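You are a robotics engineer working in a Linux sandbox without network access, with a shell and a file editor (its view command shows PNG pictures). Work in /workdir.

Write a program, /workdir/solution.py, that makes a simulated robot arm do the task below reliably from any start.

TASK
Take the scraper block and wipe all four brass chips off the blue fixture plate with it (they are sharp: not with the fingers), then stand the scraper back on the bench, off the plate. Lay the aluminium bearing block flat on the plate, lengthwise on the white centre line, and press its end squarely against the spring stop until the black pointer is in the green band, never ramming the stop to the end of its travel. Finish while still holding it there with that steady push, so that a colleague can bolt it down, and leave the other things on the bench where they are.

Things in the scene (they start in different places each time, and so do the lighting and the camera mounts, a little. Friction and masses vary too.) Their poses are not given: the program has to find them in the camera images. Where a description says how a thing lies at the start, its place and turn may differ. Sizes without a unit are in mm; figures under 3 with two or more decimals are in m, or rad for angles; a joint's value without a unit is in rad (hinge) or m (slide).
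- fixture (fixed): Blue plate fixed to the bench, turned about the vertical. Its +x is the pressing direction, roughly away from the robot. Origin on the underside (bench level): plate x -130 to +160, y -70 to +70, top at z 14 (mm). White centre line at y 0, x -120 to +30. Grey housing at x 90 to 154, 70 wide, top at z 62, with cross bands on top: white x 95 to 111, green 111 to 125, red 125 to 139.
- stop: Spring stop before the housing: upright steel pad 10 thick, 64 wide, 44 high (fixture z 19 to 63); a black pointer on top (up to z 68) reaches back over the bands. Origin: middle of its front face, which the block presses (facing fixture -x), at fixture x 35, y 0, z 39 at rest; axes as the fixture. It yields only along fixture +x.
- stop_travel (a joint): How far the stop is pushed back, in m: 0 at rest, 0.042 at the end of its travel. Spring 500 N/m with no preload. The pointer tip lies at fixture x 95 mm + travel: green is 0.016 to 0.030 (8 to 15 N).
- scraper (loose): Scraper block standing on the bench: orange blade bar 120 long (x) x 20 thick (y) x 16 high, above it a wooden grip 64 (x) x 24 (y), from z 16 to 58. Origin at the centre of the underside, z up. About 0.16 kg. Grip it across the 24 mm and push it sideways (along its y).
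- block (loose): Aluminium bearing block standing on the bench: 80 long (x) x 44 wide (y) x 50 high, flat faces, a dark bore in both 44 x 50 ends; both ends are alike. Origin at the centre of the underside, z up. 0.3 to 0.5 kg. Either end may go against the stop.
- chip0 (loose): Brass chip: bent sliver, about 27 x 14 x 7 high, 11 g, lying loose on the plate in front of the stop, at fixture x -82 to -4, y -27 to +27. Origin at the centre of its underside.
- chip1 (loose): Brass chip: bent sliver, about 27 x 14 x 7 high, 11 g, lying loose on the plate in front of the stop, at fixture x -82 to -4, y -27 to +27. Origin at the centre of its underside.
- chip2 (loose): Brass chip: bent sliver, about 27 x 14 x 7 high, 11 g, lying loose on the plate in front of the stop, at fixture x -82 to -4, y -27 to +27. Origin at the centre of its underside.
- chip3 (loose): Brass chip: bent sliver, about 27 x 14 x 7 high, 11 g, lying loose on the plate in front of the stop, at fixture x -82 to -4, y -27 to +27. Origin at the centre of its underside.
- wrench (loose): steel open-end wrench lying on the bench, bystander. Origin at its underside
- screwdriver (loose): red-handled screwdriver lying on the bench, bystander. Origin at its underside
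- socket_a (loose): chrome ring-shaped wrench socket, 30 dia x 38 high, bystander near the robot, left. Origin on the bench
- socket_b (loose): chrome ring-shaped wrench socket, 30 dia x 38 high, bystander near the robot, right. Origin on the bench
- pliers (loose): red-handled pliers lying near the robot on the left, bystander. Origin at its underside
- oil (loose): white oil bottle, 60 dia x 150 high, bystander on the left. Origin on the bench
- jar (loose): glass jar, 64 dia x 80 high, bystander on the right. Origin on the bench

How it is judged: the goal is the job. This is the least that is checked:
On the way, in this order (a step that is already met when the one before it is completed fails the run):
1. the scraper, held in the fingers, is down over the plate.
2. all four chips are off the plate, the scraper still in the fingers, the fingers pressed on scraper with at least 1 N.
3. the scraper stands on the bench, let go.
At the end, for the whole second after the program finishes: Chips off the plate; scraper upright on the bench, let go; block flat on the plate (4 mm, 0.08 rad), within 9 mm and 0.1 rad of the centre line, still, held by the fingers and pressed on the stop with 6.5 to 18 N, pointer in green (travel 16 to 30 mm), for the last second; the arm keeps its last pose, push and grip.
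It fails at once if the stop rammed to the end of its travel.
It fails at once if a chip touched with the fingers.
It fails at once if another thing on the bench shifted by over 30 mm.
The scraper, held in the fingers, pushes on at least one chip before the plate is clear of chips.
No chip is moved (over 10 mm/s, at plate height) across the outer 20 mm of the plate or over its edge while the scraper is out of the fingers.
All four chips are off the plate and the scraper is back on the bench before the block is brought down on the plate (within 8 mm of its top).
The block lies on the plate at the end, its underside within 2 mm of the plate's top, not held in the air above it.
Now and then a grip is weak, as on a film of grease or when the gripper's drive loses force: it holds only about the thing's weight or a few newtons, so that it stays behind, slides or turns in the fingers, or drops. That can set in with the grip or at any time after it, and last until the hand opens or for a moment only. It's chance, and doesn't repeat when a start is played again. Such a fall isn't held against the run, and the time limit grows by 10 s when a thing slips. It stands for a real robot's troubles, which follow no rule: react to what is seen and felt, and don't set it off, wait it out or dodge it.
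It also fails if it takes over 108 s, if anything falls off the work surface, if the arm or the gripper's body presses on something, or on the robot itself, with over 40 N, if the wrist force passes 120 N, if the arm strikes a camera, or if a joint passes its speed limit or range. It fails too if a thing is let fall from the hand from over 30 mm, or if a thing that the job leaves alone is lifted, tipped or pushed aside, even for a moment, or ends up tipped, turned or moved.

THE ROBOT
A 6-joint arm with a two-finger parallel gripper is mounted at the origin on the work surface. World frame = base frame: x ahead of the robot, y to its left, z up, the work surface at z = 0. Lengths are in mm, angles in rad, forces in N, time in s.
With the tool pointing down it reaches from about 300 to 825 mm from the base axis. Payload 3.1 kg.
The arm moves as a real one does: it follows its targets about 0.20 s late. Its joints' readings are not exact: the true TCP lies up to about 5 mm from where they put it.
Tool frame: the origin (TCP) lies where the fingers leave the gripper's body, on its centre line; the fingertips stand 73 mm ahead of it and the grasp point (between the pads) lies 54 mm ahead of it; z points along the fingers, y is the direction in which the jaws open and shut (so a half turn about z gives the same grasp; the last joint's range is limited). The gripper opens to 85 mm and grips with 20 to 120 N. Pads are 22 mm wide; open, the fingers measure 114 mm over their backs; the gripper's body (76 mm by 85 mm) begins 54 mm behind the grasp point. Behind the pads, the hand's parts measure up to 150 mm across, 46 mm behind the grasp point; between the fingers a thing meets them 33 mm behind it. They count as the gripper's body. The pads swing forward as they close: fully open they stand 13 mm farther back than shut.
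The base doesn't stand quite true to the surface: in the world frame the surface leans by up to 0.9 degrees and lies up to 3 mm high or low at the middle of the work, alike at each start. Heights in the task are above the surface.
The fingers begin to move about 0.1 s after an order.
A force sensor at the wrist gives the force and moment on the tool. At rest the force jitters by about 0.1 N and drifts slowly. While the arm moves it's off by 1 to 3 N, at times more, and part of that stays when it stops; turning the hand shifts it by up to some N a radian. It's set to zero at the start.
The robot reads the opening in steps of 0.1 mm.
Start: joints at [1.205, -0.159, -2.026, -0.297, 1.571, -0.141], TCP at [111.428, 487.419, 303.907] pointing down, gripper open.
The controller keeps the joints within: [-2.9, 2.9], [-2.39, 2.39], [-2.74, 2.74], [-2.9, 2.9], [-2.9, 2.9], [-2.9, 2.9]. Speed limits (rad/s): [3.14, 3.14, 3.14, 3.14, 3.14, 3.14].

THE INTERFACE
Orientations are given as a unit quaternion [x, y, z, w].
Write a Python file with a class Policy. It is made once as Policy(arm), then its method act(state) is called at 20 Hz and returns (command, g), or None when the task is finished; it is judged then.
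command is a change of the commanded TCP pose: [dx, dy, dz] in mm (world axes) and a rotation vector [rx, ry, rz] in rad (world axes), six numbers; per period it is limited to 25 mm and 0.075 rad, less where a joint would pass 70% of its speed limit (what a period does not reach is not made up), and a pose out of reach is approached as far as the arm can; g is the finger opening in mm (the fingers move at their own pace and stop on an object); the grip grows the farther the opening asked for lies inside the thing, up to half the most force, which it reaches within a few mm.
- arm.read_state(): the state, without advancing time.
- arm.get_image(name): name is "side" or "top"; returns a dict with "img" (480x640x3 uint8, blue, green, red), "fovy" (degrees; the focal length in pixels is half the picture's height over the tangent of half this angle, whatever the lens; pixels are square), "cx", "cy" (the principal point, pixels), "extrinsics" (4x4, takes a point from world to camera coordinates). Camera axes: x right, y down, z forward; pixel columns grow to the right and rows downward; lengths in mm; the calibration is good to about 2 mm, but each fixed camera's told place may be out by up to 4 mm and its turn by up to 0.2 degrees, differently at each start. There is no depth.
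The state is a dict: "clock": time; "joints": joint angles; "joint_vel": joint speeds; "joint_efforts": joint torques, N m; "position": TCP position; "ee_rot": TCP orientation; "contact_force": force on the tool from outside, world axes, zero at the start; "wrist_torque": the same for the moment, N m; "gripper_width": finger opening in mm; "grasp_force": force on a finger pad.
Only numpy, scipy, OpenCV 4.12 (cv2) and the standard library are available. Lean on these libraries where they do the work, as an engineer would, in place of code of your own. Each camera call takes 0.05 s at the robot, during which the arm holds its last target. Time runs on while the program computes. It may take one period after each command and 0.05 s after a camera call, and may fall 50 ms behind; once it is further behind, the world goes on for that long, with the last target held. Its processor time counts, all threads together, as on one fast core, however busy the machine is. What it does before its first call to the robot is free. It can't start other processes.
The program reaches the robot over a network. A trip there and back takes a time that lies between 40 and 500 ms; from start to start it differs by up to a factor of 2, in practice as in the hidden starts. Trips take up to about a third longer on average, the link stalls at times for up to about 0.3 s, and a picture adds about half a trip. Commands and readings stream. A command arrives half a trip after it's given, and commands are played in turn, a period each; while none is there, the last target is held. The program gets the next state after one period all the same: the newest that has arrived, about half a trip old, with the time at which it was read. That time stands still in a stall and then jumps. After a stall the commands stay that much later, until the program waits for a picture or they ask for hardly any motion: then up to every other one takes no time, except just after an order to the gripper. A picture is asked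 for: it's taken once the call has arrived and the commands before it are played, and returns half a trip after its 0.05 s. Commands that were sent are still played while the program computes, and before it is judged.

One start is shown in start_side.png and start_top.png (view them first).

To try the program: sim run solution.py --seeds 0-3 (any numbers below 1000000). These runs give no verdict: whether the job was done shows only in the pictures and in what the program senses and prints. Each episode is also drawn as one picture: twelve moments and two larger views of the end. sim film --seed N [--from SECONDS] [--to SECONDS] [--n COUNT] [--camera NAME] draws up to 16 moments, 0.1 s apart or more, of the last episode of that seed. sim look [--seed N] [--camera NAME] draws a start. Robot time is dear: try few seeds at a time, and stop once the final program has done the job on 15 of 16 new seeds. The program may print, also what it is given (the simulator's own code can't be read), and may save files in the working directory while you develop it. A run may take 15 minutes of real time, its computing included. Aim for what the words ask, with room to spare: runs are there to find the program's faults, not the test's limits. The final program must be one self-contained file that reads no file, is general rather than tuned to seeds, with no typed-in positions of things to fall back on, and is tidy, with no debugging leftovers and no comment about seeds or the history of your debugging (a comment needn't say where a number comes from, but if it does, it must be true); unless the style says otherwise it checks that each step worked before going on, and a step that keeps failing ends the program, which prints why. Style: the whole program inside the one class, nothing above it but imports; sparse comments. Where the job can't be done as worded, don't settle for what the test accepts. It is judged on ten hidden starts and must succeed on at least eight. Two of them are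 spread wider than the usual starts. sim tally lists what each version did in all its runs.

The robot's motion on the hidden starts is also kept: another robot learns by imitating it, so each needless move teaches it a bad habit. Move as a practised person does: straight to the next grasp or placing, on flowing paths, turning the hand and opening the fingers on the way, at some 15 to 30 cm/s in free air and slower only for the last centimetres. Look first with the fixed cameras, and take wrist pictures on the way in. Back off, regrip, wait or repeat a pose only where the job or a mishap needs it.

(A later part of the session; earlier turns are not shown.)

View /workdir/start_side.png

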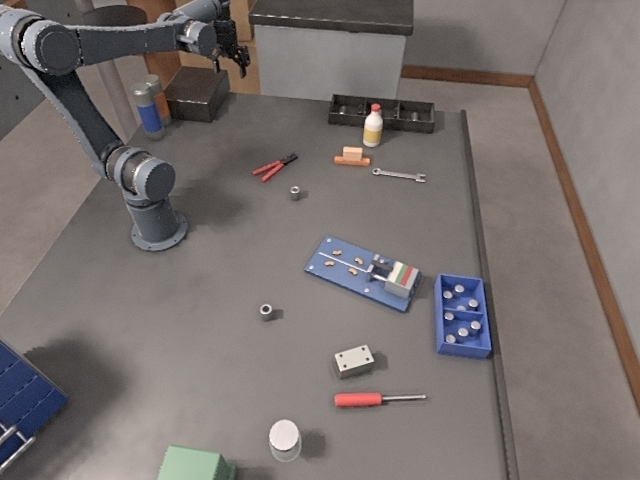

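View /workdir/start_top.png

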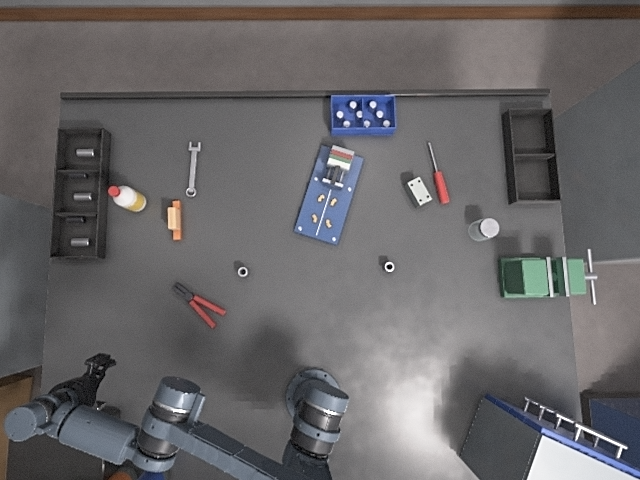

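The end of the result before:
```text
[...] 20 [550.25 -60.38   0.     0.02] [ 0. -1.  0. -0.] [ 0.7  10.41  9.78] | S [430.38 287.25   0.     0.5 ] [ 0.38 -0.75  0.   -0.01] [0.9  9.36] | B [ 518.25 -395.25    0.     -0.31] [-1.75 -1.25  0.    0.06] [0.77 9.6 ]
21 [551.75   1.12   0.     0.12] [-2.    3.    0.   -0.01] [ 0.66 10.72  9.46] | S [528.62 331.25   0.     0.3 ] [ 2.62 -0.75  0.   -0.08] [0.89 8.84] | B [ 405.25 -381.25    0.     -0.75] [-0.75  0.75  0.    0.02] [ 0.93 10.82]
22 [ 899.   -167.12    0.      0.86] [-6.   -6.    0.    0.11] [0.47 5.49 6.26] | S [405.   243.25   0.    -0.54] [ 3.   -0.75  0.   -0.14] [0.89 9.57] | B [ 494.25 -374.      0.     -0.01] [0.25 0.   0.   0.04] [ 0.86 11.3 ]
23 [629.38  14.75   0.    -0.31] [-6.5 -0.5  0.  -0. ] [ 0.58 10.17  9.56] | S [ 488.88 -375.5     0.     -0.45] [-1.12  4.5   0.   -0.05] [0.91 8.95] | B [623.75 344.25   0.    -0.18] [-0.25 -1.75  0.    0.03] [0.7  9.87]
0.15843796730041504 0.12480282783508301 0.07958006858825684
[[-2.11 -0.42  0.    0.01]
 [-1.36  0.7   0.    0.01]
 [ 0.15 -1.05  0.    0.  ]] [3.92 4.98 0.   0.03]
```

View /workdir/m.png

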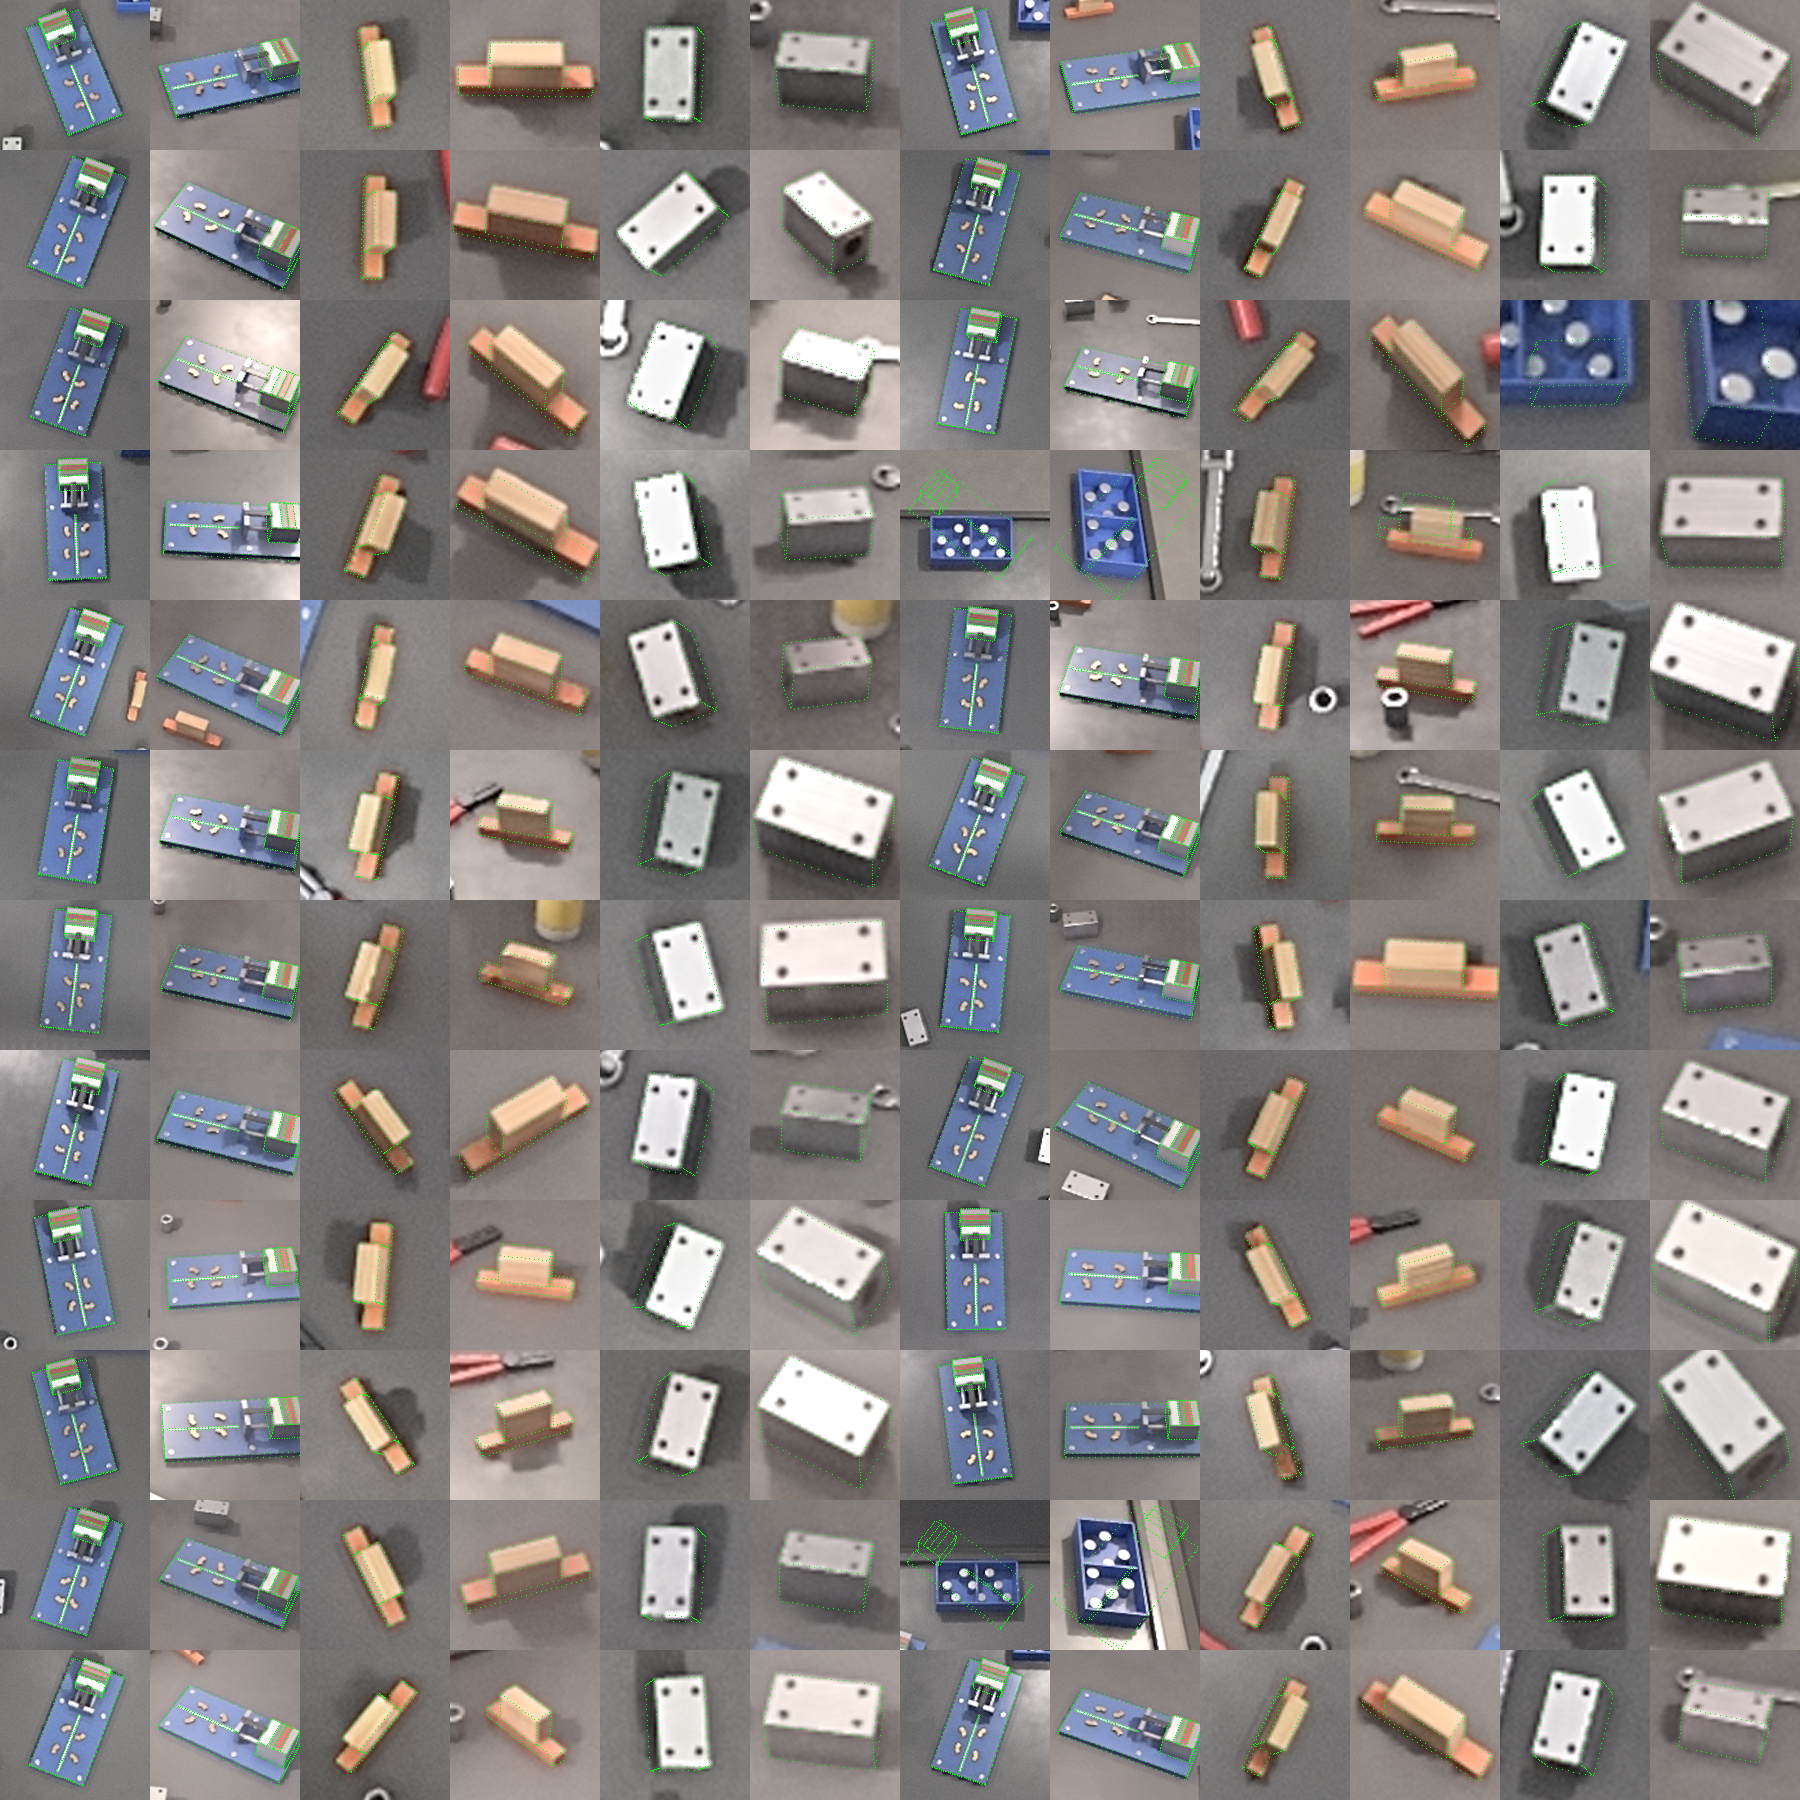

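```bash
cd /workdir; mkdir -p log; cat > probe.py <<'E'
import numpy as np, pickle
from scipy.spatial.transform import Rotation as R
class Policy:
    def __init__(s, arm):
        s.arm=arm; s.st=arm.read_state(); s.p=s.st['position'].copy(); s.r=R.from_quat(s.st['ee_rot']); s.g=85; s.log=[]; s.ims=[]; s.gen=s.job()
    def act(s,st):
        s.st=st
        try: p,r=next(s.gen)
        except StopIteration:
            pickle.dump((s.log,s.ims),open('/workdir/log/probe.pkl','wb')); return None
        c=np.r_[p-s.p,(r*s.r.inv()).as_rotvec()]; s.p=p.copy(); s.r=r
        s.log.append((dict(st),p.copy(),r.as_quat(),s.g))
        return c,s.g
    def go(s,p,r,v=250):
        p0=s.p.copy(); r0=s.r; d=(r*r0.inv()).as_rotvec(); n=int(max(np.linalg.norm(p-p0)/v*1.5,np.linalg.norm(d)/.7,.4)*20)
        for i in range(1,n+1):
            t=i/n; t=t*t*(3-2*t); yield p0+(p-p0)*t, R.from_rotvec(d*t)*r0
    def wait(s,n):
        for _ in range(n): yield s.p,s.r
    def job(s):
        r=R.from_euler('x',np.pi); print(s.r.as_matrix())
        yield from s.wait(10)
        s.g=0
        for x,y in ((430,280),(640,220),(560,160),(420,0),(560,-200),(680,-220),(430,-300)):
            yield from s.go(np.array([x,y,190.]),r)
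            yield from s.go(np.array([x,y,85.]),r)
            yield from s.wait(15)
            f0=s.st['contact_force'][2]
            while s.st['contact_force'][2]-f0<3 and s.p[2]>55: yield s.p-[0,0,.25],r
            yield from s.wait(20)
            print(s.p,s.st['position'],s.st['contact_force'],f0,(R.from_quat(s.st['ee_rot'])*r.inv()).as_rotvec(),s.st['gripper_width'])
            s.ims.append((len(s.log),{n:s.arm.get_image(n) for n in('top','side')}))
            yield from s.go(np.array([x,y,190.]),r)
E
sim run probe.py --seeds 3; cat > pl.py <<'E'
import pickle,numpy as np
import matplotlib; matplotlib.use('Agg'); import matplotlib.pyplot as P
E
python3 pl.py; ls pics
```

```text
seed 3: ran (70.31 s)
  peaks (forces smoothed over 0.04 s; joint_speed as a share of its limit): {'wrist_N': 64.03, 'joint_speed': 0.34}
  printed:
    [[ 0.22202182  0.97501546 -0.00715235]
     [ 0.97494558 -0.22209696 -0.01241162]
     [-0.01369003 -0.0042175  -0.99989739]]
    [430.   280.    58.75] [431.48827429 282.97476271  66.22519272] [-32.4224807  -21.90539832  41.29807211] 0.17197517497022774 [-0.00567003 -0.01824766  0.0009967 ] 0.0
    [640.  220.   58.5] [642.09103283 222.91199244  65.98048778] [-12.17843401  -5.28969547  14.9123392 ] -0.08134435859300043 [-0.00389877 -0.01688876 -0.00028235] 0.0
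    [560. 160.  60.] [561.7508742  162.63895853  67.31454865] [-30.02946672  -9.24485743  30.76709977] 0.007390434410954959 [-0.00470593 -0.01607336 -0.0004556 ] 0.0
    [420.     0.    63.25] [421.61477797   2.66671805  70.47882783] [-39.21352858  -0.51320881  50.65808402] 0.06595293955033123 [-0.00676802 -0.01897292  0.00017049] 0.0
    [ 560.   -200.     64.75] [ 561.88771185 -197.32138498   72.271423  ] [-25.29916492   8.82096931  28.96401563] 0.1776255447986637 [-0.00568741 -0.01637282 -0.00059614] -0.0
    [ 680. -220.   64.] [ 682.39966791 -217.43111452   71.84275403] [-11.28573888   2.81777098  15.01160958] 0.27245466618110037 [-0.00562479 -0.01698653 -0.00051124] -0.0
    [ 430.   -300.     66.75] [ 431.67380049 -297.65594871   74.28549844] [-24.44593918  17.09956057  35.6967267 ] 0.4347799483122707 [-0.00872248 -0.01545605 -0.00070872] -0.0
seed 3 drawn, picture: /workdir/pics/film_25_3.png
1 run
film_25_3.png
look_1.png
Traceback (most recent call last):
  File "/workdir/pl.py", line 2, in <module>
    import matplotlib; matplotlib.use('Agg'); import matplotlib.pyplot as P
    ^^^^^^^^^^^^^^^^^
ModuleNotFoundError: No module named 'matplotlib'
```

```bash
cd /workdir; cat > pl.py <<'E'
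import pickle,numpy as np
from scipy.spatial.transform import Rotation as R
np.set_printoptions(suppress=True,precision=2,linewidth=200)
L,ims=pickle.load(open('log/probe.pkl','rb'))
def row(i):
    st,p,q,g=L[i]; print(i,'%.2f'%st['clock'],p,st['position'],st['position']-p,1000*(R.from_quat(st['ee_rot'])*R.from_quat(q).inv()).as_rotvec(),st['contact_force'],st['wrist_torque'],'%.1f %.1f'%(st['gripper_width'],st['grasp_force']))
for i in range(0,90,3): row(i)
k=ims[0][0]
for i in range(k-45,k+12): row(i)
for k,_ in ims:
    print(); 
    for i in range(k-28,k-12,2): row(i)
E
python3 pl.py
```

```text
0 0.00 [109.61 484.88 298.68] [109.61 484.88 298.68] [0. 0. 0.] [0. 0. 0.] [0. 0. 0.] [-0.01  0.    0.01] 85.4 0.0
3 0.03 [109.61 484.88 298.68] [109.63 484.88 298.7 ] [ 0.02 -0.    0.02] [ 0.04 -0.03 -0.03] [ 0.19 -0.02  0.02] [-0.   -0.01 -0.  ] 85.4 0.0
6 0.18 [109.61 484.88 298.68] [109.61 484.87 298.72] [ 0.   -0.01  0.05] [ 0.08 -0.04 -0.01] [-0.   -0.12  0.01] [ 0. -0. -0.] 85.4 0.0
9 0.34 [109.61 484.88 298.68] [109.63 484.87 298.73] [ 0.02 -0.01  0.05] [ 0.1  -0.06 -0.04] [-0.06  0.04 -0.04] [ 0.01 -0.01 -0.01] 85.0 0.0
12 0.49 [113.36 482.48 297.41] [109.63 484.87 298.73] [-3.73  2.39  1.33] [ 0.03  0.1  15.71] [ 0.02 -0.09 -0.03] [-0.   -0.01  0.02] 85.0 0.0
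15 0.63 [123.94 475.71 293.82] [109.63 484.87 298.73] [-14.31   9.15   4.91] [-0.16  0.58 60.23] [-0.05 -0.05  0.06] [-0. -0.  0.] 85.0 0.0
18 0.78 [140.35 465.22 288.25] [109.62 484.86 298.74] [-30.73  19.64  10.49] [ -0.43   1.32 129.21] [-0.03  0.2  -0.2 ] [ 0.01 -0.   -0.01] 78.4 0.0
21 0.93 [161.6  451.63 281.04] [111.37 485.03 301.41] [-50.23  33.4   20.37] [  7.09  -1.4  209.34] [-0.59  0.3   0.38] [ 0.02  0.03 -0.01] 57.3 0.0
24 1.09 [186.68 435.59 272.53] [122.97 479.11 299.17] [-63.71  43.51  26.63] [  9.09  -3.83 270.19] [ 0.26 -0.07 -0.62] [-0.01  0.01 -0.01] 33.0 0.0
27 1.23 [214.59 417.74 263.07] [138.41 469.97 294.44] [-76.18  52.23  31.38] [  8.44  -5.4  325.66] [-0.51  0.45  0.34] [-0.    0.02 -0.  ] 10.5 0.0
30 1.38 [244.34 398.72 252.98] [158.87 457.29 287.75] [-85.47  58.57  34.78] [  7.33  -6.3  366.37] [-0.54 -0.22  0.65] [-0.    0.02 -0.01] 0.0 0.0
33 1.53 [274.92 379.17 242.6 ] [182.95 442.13 279.7 ] [-91.97  62.96  37.1 ] [  6.02  -7.04 394.41] [-0.23 -1.15 -0.2 ] [ 0.01  0.   -0.  ] 0.0 0.0
36 1.68 [305.33 359.72 232.29] [210.   425.02 270.59] [-95.33  65.3   38.3 ] [  4.55  -7.8  408.91] [ 1.3  -0.13  0.58] [0.01 0.   0.  ] 0.0 0.0
39 1.83 [334.57 341.02 222.37] [239.05 406.5  263.13] [-95.53  65.48  40.76] [  6.29 -12.51 409.71] [ 0.16 -1.87  0.74] [-0.    0.01 -0.02] 0.0 0.0
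42 1.98 [361.65 323.71 213.18] [269.21 387.27 253.54] [-92.44  63.57  40.36] [  5.15 -14.35 396.72] [ 0.9  -0.94  0.19] [-0.02  0.01 -0.  ] 0.0 0.0
45 2.12 [385.57 308.41 205.07] [296.13 370.12 244.5 ] [-89.43  61.7   39.43] [  3.41 -15.   384.07] [-0.52 -1.04  0.58] [-0.03  0.01 -0.01] 0.0 0.0
48 2.29 [405.31 295.79 198.37] [330.39 348.19 232.91] [-74.92  52.4   34.54] [  1.71 -15.76 322.98] [ 1.51 -0.99  0.3 ] [-0.02 -0.01 -0.02] 0.0 0.0
51 2.43 [419.89 286.46 193.43] [354.98 330.62 221.89] [-64.91  44.16  28.46] [ -1.59 -12.18 275.37] [ 0.35 -1.71  1.3 ] [-0.02 -0.01 -0.01] 0.0 0.0
54 2.58 [428.31 281.08 190.57] [378.52 313.25 211.13] [-49.78  32.17  20.56] [ -4.57  -8.02 205.74] [ 0.72 -1.7  -1.09] [-0.02 -0.   -0.02] 0.0 0.0
57 2.73 [430.   280.   187.93] [401.24 297.89 204.59] [-28.76  17.89  16.66] [ -4.66  -9.64 120.1 ] [ 1.   -1.13  0.18] [-0.04  0.   -0.02] 0.0 0.0
60 2.89 [430.   280.   162.78] [418.45 288.31 199.74] [-11.55   8.31  36.96] [ -8.89 -14.12  53.71] [ 0.18 -1.7  -0.48] [-0.04 -0.02 -0.01] 0.0 0.0
63 3.04 [430.  280.  124.5] [427.41 283.99 196.57] [-2.59  3.99 72.08] [ -7.71 -14.29  17.23] [ 0.14 -2.11 -0.23] [-0.03 -0.01 -0.01] 0.0 0.0
66 3.18 [430.   280.    92.78] [431.52 283.35 192.95] [  1.52   3.35 100.17] [ -4.52 -17.24   4.28] [-0.27 -1.66 -0.1 ] [-0.03  0.03 -0.02] 0.0 0.0
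69 3.33 [430. 280.  85.] [435.35 284.46 177.68] [ 5.35  4.46 92.68] [ -0.76 -24.63   0.6 ] [ 0.56 -2.13  1.16] [-0.04  0.01 -0.01] 0.0 0.0
72 3.48 [430. 280.  85.] [435.96 284.49 142.27] [ 5.96  4.49 57.27] [ -1.9  -22.27  -0.49] [ 0.08 -1.2   0.39] [-0.02  0.02 -0.01] 0.0 0.0
75 3.63 [430. 280.  85.] [435.47 284.12 111.13] [ 5.47  4.12 26.13] [ -3.32 -19.28  -0.84] [ 0.62 -1.85 -0.99] [-0.03  0.02 -0.02] 0.0 0.0
78 3.77 [430. 280.  85.] [434.9  283.83  97.71] [ 4.9   3.83 12.71] [ -3.32 -19.26  -0.91] [ 0.56 -1.62 -0.05] [-0.03  0.   -0.01] 0.0 0.0
81 3.93 [430. 280.  85.] [433.45 283.31  92.86] [3.45 3.31 7.86] [ -3.18 -17.32  -0.89] [ 0.4  -1.46  0.11] [-0.03  0.02 -0.02] 0.0 0.0
84 4.09 [430.   280.    84.75] [432.57 282.98  91.36] [2.57 2.98 6.61] [ -3.53 -15.8   -0.83] [ 0.18 -1.51  0.17] [-0.01  0.02 -0.01] 0.0 0.0
87 4.23 [430. 280.  84.] [432.18 282.8   90.79] [2.18 2.8  6.79] [ -3.83 -14.86  -0.86] [ 0.36 -1.59  0.04] [-0.01  0.02 -0.01] 0.0 0.0
164 8.08 [430.   280.    64.75] [431.94 282.32  72.61] [1.94 2.32 7.86] [ -4.23 -13.66  -1.53] [ 0.3  -1.7  -0.02] [-0.03  0.02 -0.02] 0.0 0.0
165 8.12 [430.  280.   64.5] [431.93 282.32  72.4 ] [1.93 2.32 7.9 ] [ -4.24 -13.65  -1.53] [ 0.25 -1.82  0.07] [-0.02  0.02 -0.01] 0.0 0.0
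166 8.19 [430.   280.    64.25] [431.92 282.32  72.05] [1.92 2.32 7.8 ] [ -4.27 -13.62  -1.52] [ 0.15 -1.9  -0.11] [-0.03  0.01 -0.01] 0.0 0.0
167 8.22 [430. 280.  64.] [431.93 282.31  71.89] [1.93 2.31 7.89] [ -4.25 -13.63  -1.54] [ 0.12 -1.7  -0.1 ] [-0.03  0.01 -0.02] 0.0 0.0
168 8.28 [430.   280.    63.75] [431.92 282.31  71.59] [1.92 2.31 7.84] [ -4.27 -13.62  -1.52] [ 0.19 -1.6   0.03] [-0.03  0.01 -0.02] 0.0 0.0
169 8.34 [430.  280.   63.5] [431.88 282.36  71.29] [1.88 2.36 7.79] [ -4.28 -13.61  -1.39] [ 0.28 -1.97  0.  ] [-0.03  0.01 -0.  ] 0.0 0.0
170 8.39 [430.   280.    63.25] [431.74 282.57  71.05] [1.74 2.57 7.8 ] [ -4.25 -13.61  -0.91] [ 0.06 -1.84  0.1 ] [-0.03  0.01 -0.01] 0.0 0.0
171 8.43 [430. 280.  63.] [431.71 282.6   70.83] [1.71 2.6  7.83] [ -4.27 -13.6   -0.84] [ 0.28 -1.86  0.03] [-0.02  0.01 -0.02] 0.0 0.0
172 8.48 [430.   280.    62.75] [431.67 282.64  70.58] [1.67 2.64 7.83] [ -4.28 -13.59  -0.74] [ 0.23 -1.7  -0.06] [-0.02  0.02 -0.02] 0.0 0.0
173 8.53 [430.  280.   62.5] [431.66 282.66  70.32] [1.66 2.66 7.82] [ -4.27 -13.57  -0.7 ] [ 0.23 -1.74 -0.13] [-0.03  0.01 -0.01] 0.0 0.0
174 8.58 [430.   280.    62.25] [431.65 282.65  70.06] [1.65 2.65 7.81] [ -4.29 -13.55  -0.71] [ 0.28 -1.65 -0.09] [-0.03  0.01 -0.01] 0.0 0.0
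175 8.64 [430. 280.  62.] [431.65 282.65  69.78] [1.65 2.65 7.78] [ -4.28 -13.58  -0.72] [ 0.1  -1.57 -0.1 ] [-0.03  0.   -0.02] 0.0 0.0
176 8.68 [430.   280.    61.75] [431.64 282.64  69.55] [1.64 2.64 7.8 ] [ -4.31 -13.52  -0.73] [ 0.23 -1.58 -0.04] [-0.03  0.03 -0.02] 0.0 0.0
177 8.73 [430.  280.   61.5] [431.63 282.64  69.29] [1.63 2.64 7.79] [ -4.31 -13.5   -0.72] [ 0.17 -1.59 -0.19] [-0.03  0.01 -0.02] 0.0 0.0
178 8.78 [430.   280.    61.25] [431.63 282.64  69.04] [1.63 2.64 7.79] [ -4.32 -13.51  -0.7 ] [ 0.11 -1.55 -0.06] [-0.03  0.01 -0.01] 0.0 0.0
179 8.82 [430. 280.  61.] [431.62 282.63  68.83] [1.62 2.63 7.83] [ -4.33 -13.49  -0.72] [ 0.01 -1.59 -0.15] [-0.03  0.03 -0.01] 0.0 0.0
180 8.88 [430.   280.    60.75] [431.61 282.63  68.53] [1.61 2.63 7.78] [ -4.33 -13.46  -0.72] [ 0.16 -1.79 -0.15] [-0.03  0.   -0.02] 0.0 0.0
181 8.93 [430.  280.   60.5] [431.61 282.63  68.28] [1.61 2.63 7.78] [ -4.33 -13.47  -0.7 ] [ 0.27 -1.69 -0.07] [-0.02  0.02 -0.01] 0.0 0.0
182 8.99 [430.   280.    60.25] [431.6  282.62  67.98] [1.6  2.62 7.73] [ -4.33 -13.46  -0.74] [ 0.38 -1.65 -0.06] [-0.03  0.02 -0.01] 0.0 0.0
183 9.03 [430. 280.  60.] [431.59 282.62  67.81] [1.59 2.62 7.81] [ -4.34 -13.43  -0.7 ] [ 0.38 -1.58 -0.11] [-0.02  0.03 -0.01] 0.0 0.0
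184 9.09 [430.   280.    59.75] [431.57 282.61  67.45] [1.57 2.61 7.7 ] [ -4.39 -13.38  -0.71] [ 0.25 -1.58 -0.05] [-0.02  0.01 -0.01] 0.0 0.0
185 9.13 [430.  280.   59.5] [431.57 282.61  67.25] [1.57 2.61 7.75] [ -4.37 -13.4   -0.7 ] [ 0.28 -1.65 -0.24] [-0.01  0.01 -0.01] 0.0 0.0
186 9.19 [430.   280.    59.25] [431.56 282.6   66.94] [1.56 2.6  7.69] [ -4.39 -13.37  -0.71] [ 0.2  -1.72  0.02] [-0.03  0.02 -0.02] 0.0 0.0
187 9.23 [430. 280.  59.] [431.54 282.6   66.72] [1.54 2.6  7.72] [ -4.39 -13.33  -0.72] [ 0.18 -1.64 -0.11] [-0.03  0.   -0.02] 0.0 0.0
188 9.28 [430.   280.    58.75] [431.58 282.61  66.55] [1.58 2.61 7.8 ] [ -4.3  -13.52  -0.72] [-1.11 -2.36  2.09] [-0.16  0.27 -0.02] 0.0 1.0
189 9.33 [430.   280.    58.75] [431.59 282.63  66.5 ] [1.59 2.63 7.75] [ -4.24 -13.94  -0.64] [-4.31 -4.04  6.16] [-0.49  0.9  -0.03] 0.0 3.1
190 9.39 [430.   280.    58.75] [431.59 282.66  66.44] [1.59 2.66 7.69] [ -4.28 -14.4   -0.52] [-8.37 -5.93 10.96] [-0.88  1.69 -0.02] 0.0 5.5
191 9.43 [430.   280.    58.75] [431.57 282.71  66.42] [1.57 2.71 7.67] [ -4.7  -14.89  -0.22] [-10.4   -6.85  13.53] [-1.05  2.07 -0.03] 0.0 6.7
192 9.49 [430.   280.    58.75] [431.49 282.87  66.38] [1.49 2.87 7.63] [ -6.03 -16.2    0.7 ] [-12.5  -10.52  17.68] [-1.83  2.48 -0.03] 0.0 8.8
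193 9.53 [430.   280.    58.75] [431.51 282.85  66.36] [1.51 2.85 7.61] [ -5.71 -16.33   0.55] [-16.34 -11.46  21.75] [-1.98  3.25 -0.06] 0.0 10.7
194 9.58 [430.   280.    58.75] [431.51 282.87  66.32] [1.51 2.87 7.57] [ -5.68 -16.69   0.6 ] [-19.55 -13.6   25.75] [-2.39  3.9  -0.07] 0.0 12.7
195 9.63 [430.   280.    58.75] [431.5  282.91  66.31] [1.5  2.91 7.56] [ -5.74 -17.14   0.77] [-22.75 -15.77  29.68] [-2.86  4.49 -0.08] 0.0 14.7
196 9.69 [430.   280.    58.75] [431.49 282.92  66.26] [1.49 2.92 7.51] [ -5.69 -17.5    0.84] [-26.65 -18.11  34.36] [-3.31  5.26 -0.1 ] 0.0 17.0
197 9.73 [430.   280.    58.75] [431.49 282.95  66.25] [1.49 2.95 7.5 ] [ -5.71 -17.79   0.92] [-28.67 -19.62  36.91] [-3.61  5.66 -0.11] 0.0 18.3
198 9.78 [430.   280.    58.75] [431.49 282.95  66.24] [1.49 2.95 7.49] [ -5.68 -18.     0.94] [-30.55 -20.63  38.92] [-3.83  6.01 -0.11] 0.0 19.3
199 9.83 [430.   280.    58.75] [431.48 282.96  66.24] [1.48 2.96 7.49] [ -5.68 -18.14   0.98] [-31.63 -21.41  40.11] [-3.96  6.24 -0.13] 0.0 19.9
200 9.89 [430.   280.    58.75] [431.49 282.98  66.24] [1.49 2.98 7.49] [ -5.66 -18.25   1.01] [-32.31 -21.89  40.93] [-4.05  6.35 -0.13] 0.0 20.4
201 9.93 [430.   280.    58.75] [431.48 282.98  66.23] [1.48 2.98 7.48] [ -5.67 -18.25   1.01] [-32.55 -22.03  41.6 ] [-4.08  6.39 -0.14] 0.0 20.6
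202 9.97 [430.   280.    58.75] [431.49 282.98  66.23] [1.49 2.98 7.48] [ -5.64 -18.26   0.99] [-32.39 -21.79  41.38] [-4.05  6.36 -0.14] 0.0 20.5
203 10.03 [430.   280.    58.75] [431.49 282.98  66.23] [1.49 2.98 7.48] [ -5.67 -18.26   1.  ] [-32.61 -21.88  41.55] [-4.08  6.41 -0.12] 0.0 20.6
204 10.08 [430.   280.    58.75] [431.49 282.97  66.23] [1.49 2.97 7.48] [ -5.66 -18.25   1.  ] [-32.41 -21.86  41.21] [-4.06  6.36 -0.13] 0.0 20.4
205 10.13 [430.   280.    58.75] [431.48 282.97  66.22] [1.48 2.97 7.47] [ -5.69 -18.25   0.99] [-32.64 -21.98  41.59] [-4.08  6.41 -0.14] 0.0 20.6
206 10.18 [430.   280.    58.75] [431.48 282.98  66.23] [1.48 2.98 7.48] [ -5.67 -18.26   0.99] [-32.4  -21.84  41.4 ] [-4.05  6.36 -0.13] 0.0 20.5
207 10.23 [430.   280.    58.75] [431.48 282.98  66.22] [1.48 2.98 7.47] [ -5.69 -18.25   1.02] [-32.52 -22.03  41.4 ] [-4.08  6.39 -0.14] 0.0 20.5
208 10.28 [430.   280.    58.75] [431.49 282.98  66.23] [1.49 2.98 7.48] [ -5.65 -18.27   1.  ] [-32.47 -21.97  41.57] [-4.07  6.39 -0.14] 0.0 20.6
209 10.33 [430.   280.    60.42] [431.49 282.97  66.23] [1.49 2.97 5.8 ] [ -5.67 -18.25   1.  ] [-32.42 -21.91  41.3 ] [-4.07  6.39 -0.13] 0.0 20.5
210 11.19 [430.   280.    65.13] [431.48 282.98  66.23] [1.48 2.98 1.1 ] [ -5.67 -18.25   1.01] [-32.43 -21.77  41.48] [-4.07  6.39 -0.15] 0.0 20.5
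211 11.24 [430.  280.   72.4] [431.49 282.98  66.22] [ 1.49  2.98 -6.18] [ -5.66 -18.24   0.99] [-32.47 -21.89  41.33] [-4.08  6.38 -0.14] 0.0 20.5
212 11.30 [430.   280.    81.77] [431.48 282.98  66.22] [  1.48   2.98 -15.55] [ -5.67 -18.24   1.02] [-32.42 -21.89  41.22] [-4.07  6.37 -0.14] 0.0 20.4
213 11.33 [430.   280.    92.78] [431.49 282.97  66.23] [  1.49   2.97 -26.54] [ -5.65 -18.27   1.  ] [-32.4  -21.83  41.25] [-4.08  6.38 -0.14] 0.0 20.5
214 11.39 [430.   280.   104.95] [431.48 282.98  66.22] [  1.48   2.98 -38.73] [ -5.68 -18.25   1.01] [-32.5  -21.93  41.48] [-4.08  6.39 -0.13] 0.0 20.5
215 11.43 [430.   280.   117.82] [431.48 282.98  66.23] [  1.48   2.98 -51.59] [ -5.68 -18.26   1.01] [-32.41 -21.83  41.29] [-4.06  6.37 -0.13] 0.0 20.5
216 11.49 [430.   280.   130.93] [431.48 282.98  66.23] [  1.48   2.98 -64.7 ] [ -5.67 -18.26   1.01] [-32.34 -21.85  41.45] [-4.07  6.35 -0.14] 0.0 20.5
217 11.54 [430.  280.  143.8] [431.45 282.94  66.27] [  1.45   2.94 -77.53] [ -5.59 -18.26   0.95] [-27.19 -19.04  35.42] [-3.51  5.35 -0.1 ] 0.0 17.6
218 11.59 [430.   280.   155.97] [431.52 282.86  66.66] [  1.52   2.86 -89.32] [ -5.12 -16.05   0.32] [ 0.17 -1.62  0.02] [-0.06  0.03 -0.01] 0.0 0.2
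219 11.65 [430.   280.   166.98] [431.21 281.84  68.99] [  1.21   1.84 -97.99] [ -7.39 -11.43  -1.18] [ 0.67 -2.73 -2.22] [-0.06  0.02 -0.  ] 0.0 0.0
220 11.69 [430.   280.   176.35] [430.94 282.21  73.45] [   0.94    2.21 -102.9 ] [ -7.07 -10.39  -0.5 ] [ 0.05 -1.4  -0.9 ] [-0.04  0.03 -0.01] 0.0 0.0

181 8.93 [430.  280.   60.5] [431.61 282.63  68.28] [1.61 2.63 7.78] [ -4.33 -13.47  -0.7 ] [ 0.27 -1.69 -0.07] [-0.02  0.02 -0.01] 0.0 0.0
183 9.03 [430. 280.  60.] [431.59 282.62  67.81] [1.59 2.62 7.81] [ -4.34 -13.43  -0.7 ] [ 0.38 -1.58 -0.11] [-0.02  0.03 -0.01] 0.0 0.0
185 9.13 [430.  280.   59.5] [431.57 282.61  67.25] [1.57 2.61 7.75] [ -4.37 -13.4   -0.7 ] [ 0.28 -1.65 -0.24] [-0.01  0.01 -0.01] 0.0 0.0
187 9.23 [430. 280.  59.] [431.54 282.6   66.72] [1.54 2.6  7.72] [ -4.39 -13.33  -0.72] [ 0.18 -1.64 -0.11] [-0.03  0.   -0.02] 0.0 0.0
189 9.33 [430.   280.    58.75] [431.59 282.63  66.5 ] [1.59 2.63 7.75] [ -4.24 -13.94  -0.64] [-4.31 -4.04  6.16] [-0.49  0.9  -0.03] 0.0 3.1
191 9.43 [430.   280.    58.75] [431.57 282.71  66.42] [1.57 2.71 7.67] [ -4.7  -14.89  -0.22] [-10.4   -6.85  13.53] [-1.05  2.07 -0.03] 0.0 6.7
193 9.53 [430.   280.    58.75] [431.51 282.85  66.36] [1.51 2.85 7.61] [ -5.71 -16.33   0.55] [-16.34 -11.46  21.75] [-1.98  3.25 -0.06] 0.0 10.7
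195 9.63 [430.   280.    58.75] [431.5  282.91  66.31] [1.5  2.91 7.56] [ -5.74 -17.14   0.77] [-22.75 -15.77  29.68] [-2.86  4.49 -0.08] 0.0 14.7

375 19.45 [640.   220.    60.25] [641.62 222.72  67.84] [1.62 2.72 7.59] [ -4.43 -13.47  -0.47] [ 0.2  -1.7   0.08] [-0.01 -0.   -0.02] 0.0 0.0
377 19.54 [640.   220.    59.75] [641.61 222.71  67.37] [1.61 2.71 7.62] [ -4.44 -13.45  -0.46] [ 0.47 -1.69  0.  ] [-0.02  0.01 -0.01] 0.0 0.0
379 19.64 [640.   220.    59.25] [641.59 222.71  66.84] [1.59 2.71 7.59] [ -4.46 -13.4   -0.46] [ 0.33 -1.69  0.15] [-0.02  0.01 -0.01] 0.0 0.0
381 19.73 [640.   220.    58.75] [641.58 222.7   66.38] [1.58 2.7  7.63] [ -4.45 -13.37  -0.47] [ 0.32 -1.68  0.16] [-0.03  0.01 -0.03] 0.0 0.0
383 19.84 [640.  220.   58.5] [641.64 222.72  66.11] [1.64 2.72 7.61] [ -4.43 -13.83  -0.46] [-2.56 -2.46  4.12] [-0.2   0.59 -0.02] 0.0 2.1
385 19.93 [640.  220.   58.5] [641.68 222.75  66.06] [1.68 2.75 7.56] [ -4.42 -14.27  -0.4 ] [-7.18 -3.71  8.43] [-0.46  1.47 -0.04] 0.0 4.2
387 20.03 [640.  220.   58.5] [641.7  222.77  66.  ] [1.7  2.77 7.5 ] [ -4.44 -14.59  -0.36] [-12.04  -5.16  12.65] [-0.75  2.44 -0.03] 0.0 6.2
389 20.15 [640.  220.   58.5] [641.73 222.8   65.97] [1.73 2.8  7.47] [ -4.43 -15.02  -0.3 ] [-17.91  -6.96  17.92] [-1.12  3.58 -0.06] 0.0 8.9

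549 28.97 [560.   160.    61.75] [561.71 162.51  69.33] [1.71 2.51 7.58] [ -4.24 -13.49  -0.89] [ 0.4  -1.65 -0.15] [-0.04  0.02 -0.02] 0.0 0.0
551 29.07 [560.   160.    61.25] [561.69 162.51  68.81] [1.69 2.51 7.56] [ -4.26 -13.44  -0.88] [ 0.4  -1.68  0.06] [-0.02  0.01 -0.01] 0.0 0.0
553 29.17 [560.   160.    60.75] [561.68 162.5   68.31] [1.68 2.5  7.56] [ -4.27 -13.42  -0.89] [ 0.39 -1.49  0.02] [-0.02  0.02 -0.02] 0.0 0.0
555 29.27 [560.   160.    60.25] [561.66 162.51  67.75] [1.66 2.51 7.5 ] [ -4.27 -13.39  -0.86] [ 0.36 -1.67  0.12] [-0.02  0.01 -0.01] 0.0 0.0
557 29.37 [560. 160.  60.] [561.7  162.54  67.54] [1.7  2.54 7.54] [ -4.27 -13.86  -0.81] [-3.68 -2.5   5.05] [-0.22  0.79 -0.01] 0.0 2.5
559 29.47 [560. 160.  60.] [561.73 162.54  67.48] [1.73 2.54 7.48] [ -4.3  -14.42  -0.77] [-10.1   -3.84  11.31] [-0.5   2.05 -0.03] 0.0 5.6
561 29.57 [560. 160.  60.] [561.75 162.56  67.41] [1.75 2.56 7.41] [ -4.35 -14.9   -0.72] [-16.39  -5.21  17.81] [-0.8   3.32 -0.04] 0.0 8.8
563 29.67 [560. 160.  60.] [561.75 162.6   67.36] [1.75 2.6  7.36] [ -4.54 -15.42  -0.59] [-22.7   -7.11  24.03] [-1.17  4.58 -0.06] 0.0 11.9

723 38.48 [420.   0.  65.] [421.75   2.49  72.67] [1.75 2.49 7.67] [ -4.17 -13.6   -0.82] [ 0.43 -1.61  0.19] [-0.03  0.   -0.02] 0.0 0.0
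725 38.58 [420.    0.   64.5] [421.74   2.49  72.13] [1.74 2.49 7.63] [ -4.19 -13.59  -0.81] [ 0.39 -1.67  0.25] [-0.03 -0.   -0.01] 0.0 0.0
727 38.68 [420.   0.  64.] [421.72   2.49  71.62] [1.72 2.49 7.62] [ -4.17 -13.54  -0.82] [ 0.31 -1.68  0.16] [-0.02  0.01 -0.02] 0.0 0.0
729 38.78 [420.    0.   63.5] [421.69   2.49  71.09] [1.69 2.49 7.59] [ -4.16 -13.48  -0.83] [ 0.21 -1.51  0.15] [-0.02  0.01 -0.  ] 0.0 0.0
731 38.87 [420.     0.    63.25] [421.73   2.49  70.8 ] [1.73 2.49 7.55] [ -4.29 -13.86  -0.79] [-2.58 -1.43  4.21] [ 0.02  0.58 -0.02] -0.0 2.0
733 38.98 [420.     0.    63.25] [421.76   2.49  70.66] [1.76 2.49 7.41] [ -4.83 -14.97  -0.66] [-15.21  -0.27  19.25] [ 0.21  3.06 -0.05] 0.0 9.5
735 39.08 [420.     0.    63.25] [421.72   2.56  70.59] [1.72 2.56 7.34] [ -5.42 -16.11  -0.36] [-22.88  -0.48  29.79] [ 0.15  4.57 -0.07] 0.0 14.7
737 39.18 [420.     0.    63.25] [421.68   2.61  70.54] [1.68 2.61 7.29] [ -6.05 -17.33  -0.11] [-30.45  -0.57  39.73] [ 0.11  6.06 -0.07] 0.0 19.7

895 47.90 [ 560.  -200.    66.5] [ 561.84 -197.31   74.28] [1.84 2.69 7.78] [ -3.72 -13.89  -0.72] [ 0.38 -1.52  0.25] [-0.02 -0.   -0.  ] 0.0 0.0
897 48.01 [ 560. -200.   66.] [ 561.84 -197.3    73.73] [1.84 2.7  7.73] [ -3.71 -13.9   -0.72] [ 0.31 -1.5   0.04] [-0.02  0.   -0.02] 0.0 0.0
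899 48.11 [ 560.  -200.    65.5] [ 561.83 -197.31   73.23] [1.83 2.69 7.73] [ -3.7  -13.89  -0.72] [ 0.24 -1.56  0.21] [-0.03  0.   -0.02] 0.0 0.0
901 48.20 [ 560. -200.   65.] [ 561.83 -197.3    72.77] [1.83 2.7  7.77] [ -3.7  -13.87  -0.71] [ 0.39 -1.53  0.21] [-0.02 -0.   -0.02] 0.0 0.0
903 48.30 [ 560.   -200.     64.75] [ 561.88 -197.32   72.49] [1.88 2.68 7.74] [ -3.98 -14.2   -0.7 ] [-2.78 -0.27  4.56] [ 0.22  0.67 -0.02] -0.0 2.3
905 48.40 [ 560.   -200.     64.75] [ 561.9  -197.34   72.42] [1.9  2.66 7.67] [ -4.31 -14.6   -0.71] [-8.82  2.38 10.52] [ 0.69  1.83 -0.03] -0.0 5.2
907 48.50 [ 560.   -200.     64.75] [ 561.93 -197.35   72.37] [1.93 2.65 7.62] [ -4.7  -14.96  -0.68] [-14.74   4.69  16.59] [ 1.15  3.   -0.03] -0.0 8.3
909 48.60 [ 560.   -200.     64.75] [ 561.92 -197.34   72.32] [1.92 2.66 7.57] [ -5.04 -15.43  -0.63] [-19.09   6.44  21.98] [ 1.47  3.83 -0.06] -0.0 10.9

1055 56.75 [ 680.   -220.     65.75] [ 681.85 -217.23   73.36] [1.85 2.77 7.61] [ -3.97 -13.76  -0.56] [ 0.53 -1.58  0.28] [-0.01  0.01 -0.  ] 0.0 0.0
1057 56.85 [ 680.   -220.     65.25] [ 681.83 -217.23   72.85] [1.83 2.77 7.6 ] [ -3.96 -13.73  -0.57] [ 0.47 -1.6   0.23] [-0.02  0.   -0.02] 0.0 0.0
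1059 56.95 [ 680.   -220.     64.75] [ 681.82 -217.24   72.33] [1.82 2.76 7.58] [ -3.94 -13.7   -0.61] [ 0.46 -1.59  0.15] [-0.02  0.   -0.02] 0.0 0.0
1061 57.04 [ 680.   -220.     64.25] [ 681.86 -217.25   72.03] [1.86 2.75 7.78] [ -4.05 -13.94  -0.59] [-0.68 -1.3   1.39] [ 0.04  0.22 -0.02] -0.0 0.6
1063 57.14 [ 680. -220.   64.] [ 681.95 -217.29   71.95] [1.95 2.71 7.95] [ -4.36 -14.45  -0.6 ] [-3.82  0.06  5.34] [ 0.27  0.84 -0.03] -0.0 2.5
1065 57.24 [ 680. -220.   64.] [ 681.99 -217.29   71.9 ] [1.99 2.71 7.9 ] [ -4.6  -14.69  -0.56] [-8.65  1.76  9.81] [ 0.59  1.8  -0.05] -0.0 4.7
1067 57.35 [ 680. -220.   64.] [ 682.   -217.3    71.84] [2.   2.7  7.84] [ -4.86 -14.9   -0.56] [-13.6    3.47  13.95] [ 0.91  2.75 -0.05] -0.0 6.9
1069 57.44 [ 680. -220.   64.] [ 682.25 -217.37   71.89] [2.25 2.63 7.89] [ -5.15 -15.96  -0.52] [-7.46  1.25  9.39] [ 0.49  1.55 -0.03] -0.0 4.3

1221 65.87 [ 430.  -300.    68.5] [ 431.6  -297.72   76.33] [1.6  2.28 7.83] [ -4.35 -13.57  -1.41] [ 0.49 -1.43  0.41] [-0.03  0.01 -0.  ] 0.0 0.0
1223 65.97 [ 430. -300.   68.] [ 431.59 -297.72   75.83] [1.59 2.28 7.83] [ -4.36 -13.56  -1.42] [ 0.54 -1.49  0.31] [-0.03  0.   -0.01] 0.0 0.0
1225 66.08 [ 430.  -300.    67.5] [ 431.59 -297.72   75.29] [1.59 2.28 7.79] [ -4.35 -13.56  -1.41] [ 0.32 -1.51  0.16] [-0.02  0.   -0.02] 0.0 0.0
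1227 66.17 [ 430. -300.   67.] [ 431.6  -297.71   74.83] [1.6  2.29 7.83] [ -4.35 -13.55  -1.38] [ 0.33 -1.18  0.2 ] [-0.01  0.01 -0.01] 0.0 0.0
1229 66.26 [ 430.   -300.     66.75] [ 431.62 -297.75   74.53] [1.62 2.25 7.78] [ -4.65 -13.78  -1.42] [-2.06  0.37  3.58] [ 0.32  0.45 -0.03] -0.0 1.7
1231 66.37 [ 430.   -300.     66.75] [ 431.66 -297.78   74.44] [1.66 2.22 7.69] [ -5.34 -14.2   -1.4 ] [-8.64  5.74 12.81] [ 1.33  1.78 -0.04] -0.0 6.4
1233 66.46 [ 430.   -300.     66.75] [ 431.65 -297.76   74.38] [1.65 2.24 7.63] [ -5.95 -14.67  -1.33] [-12.27   8.66  18.97] [ 1.88  2.52 -0.03] -0.0 9.4
1235 66.58 [ 430.   -300.     66.75] [ 431.64 -297.75   74.33] [1.64 2.25 7.58] [ -6.83 -15.31  -1.29] [-18.01  12.71  27.23] [ 2.7   3.62 -0.04] -0.0 13.5
```

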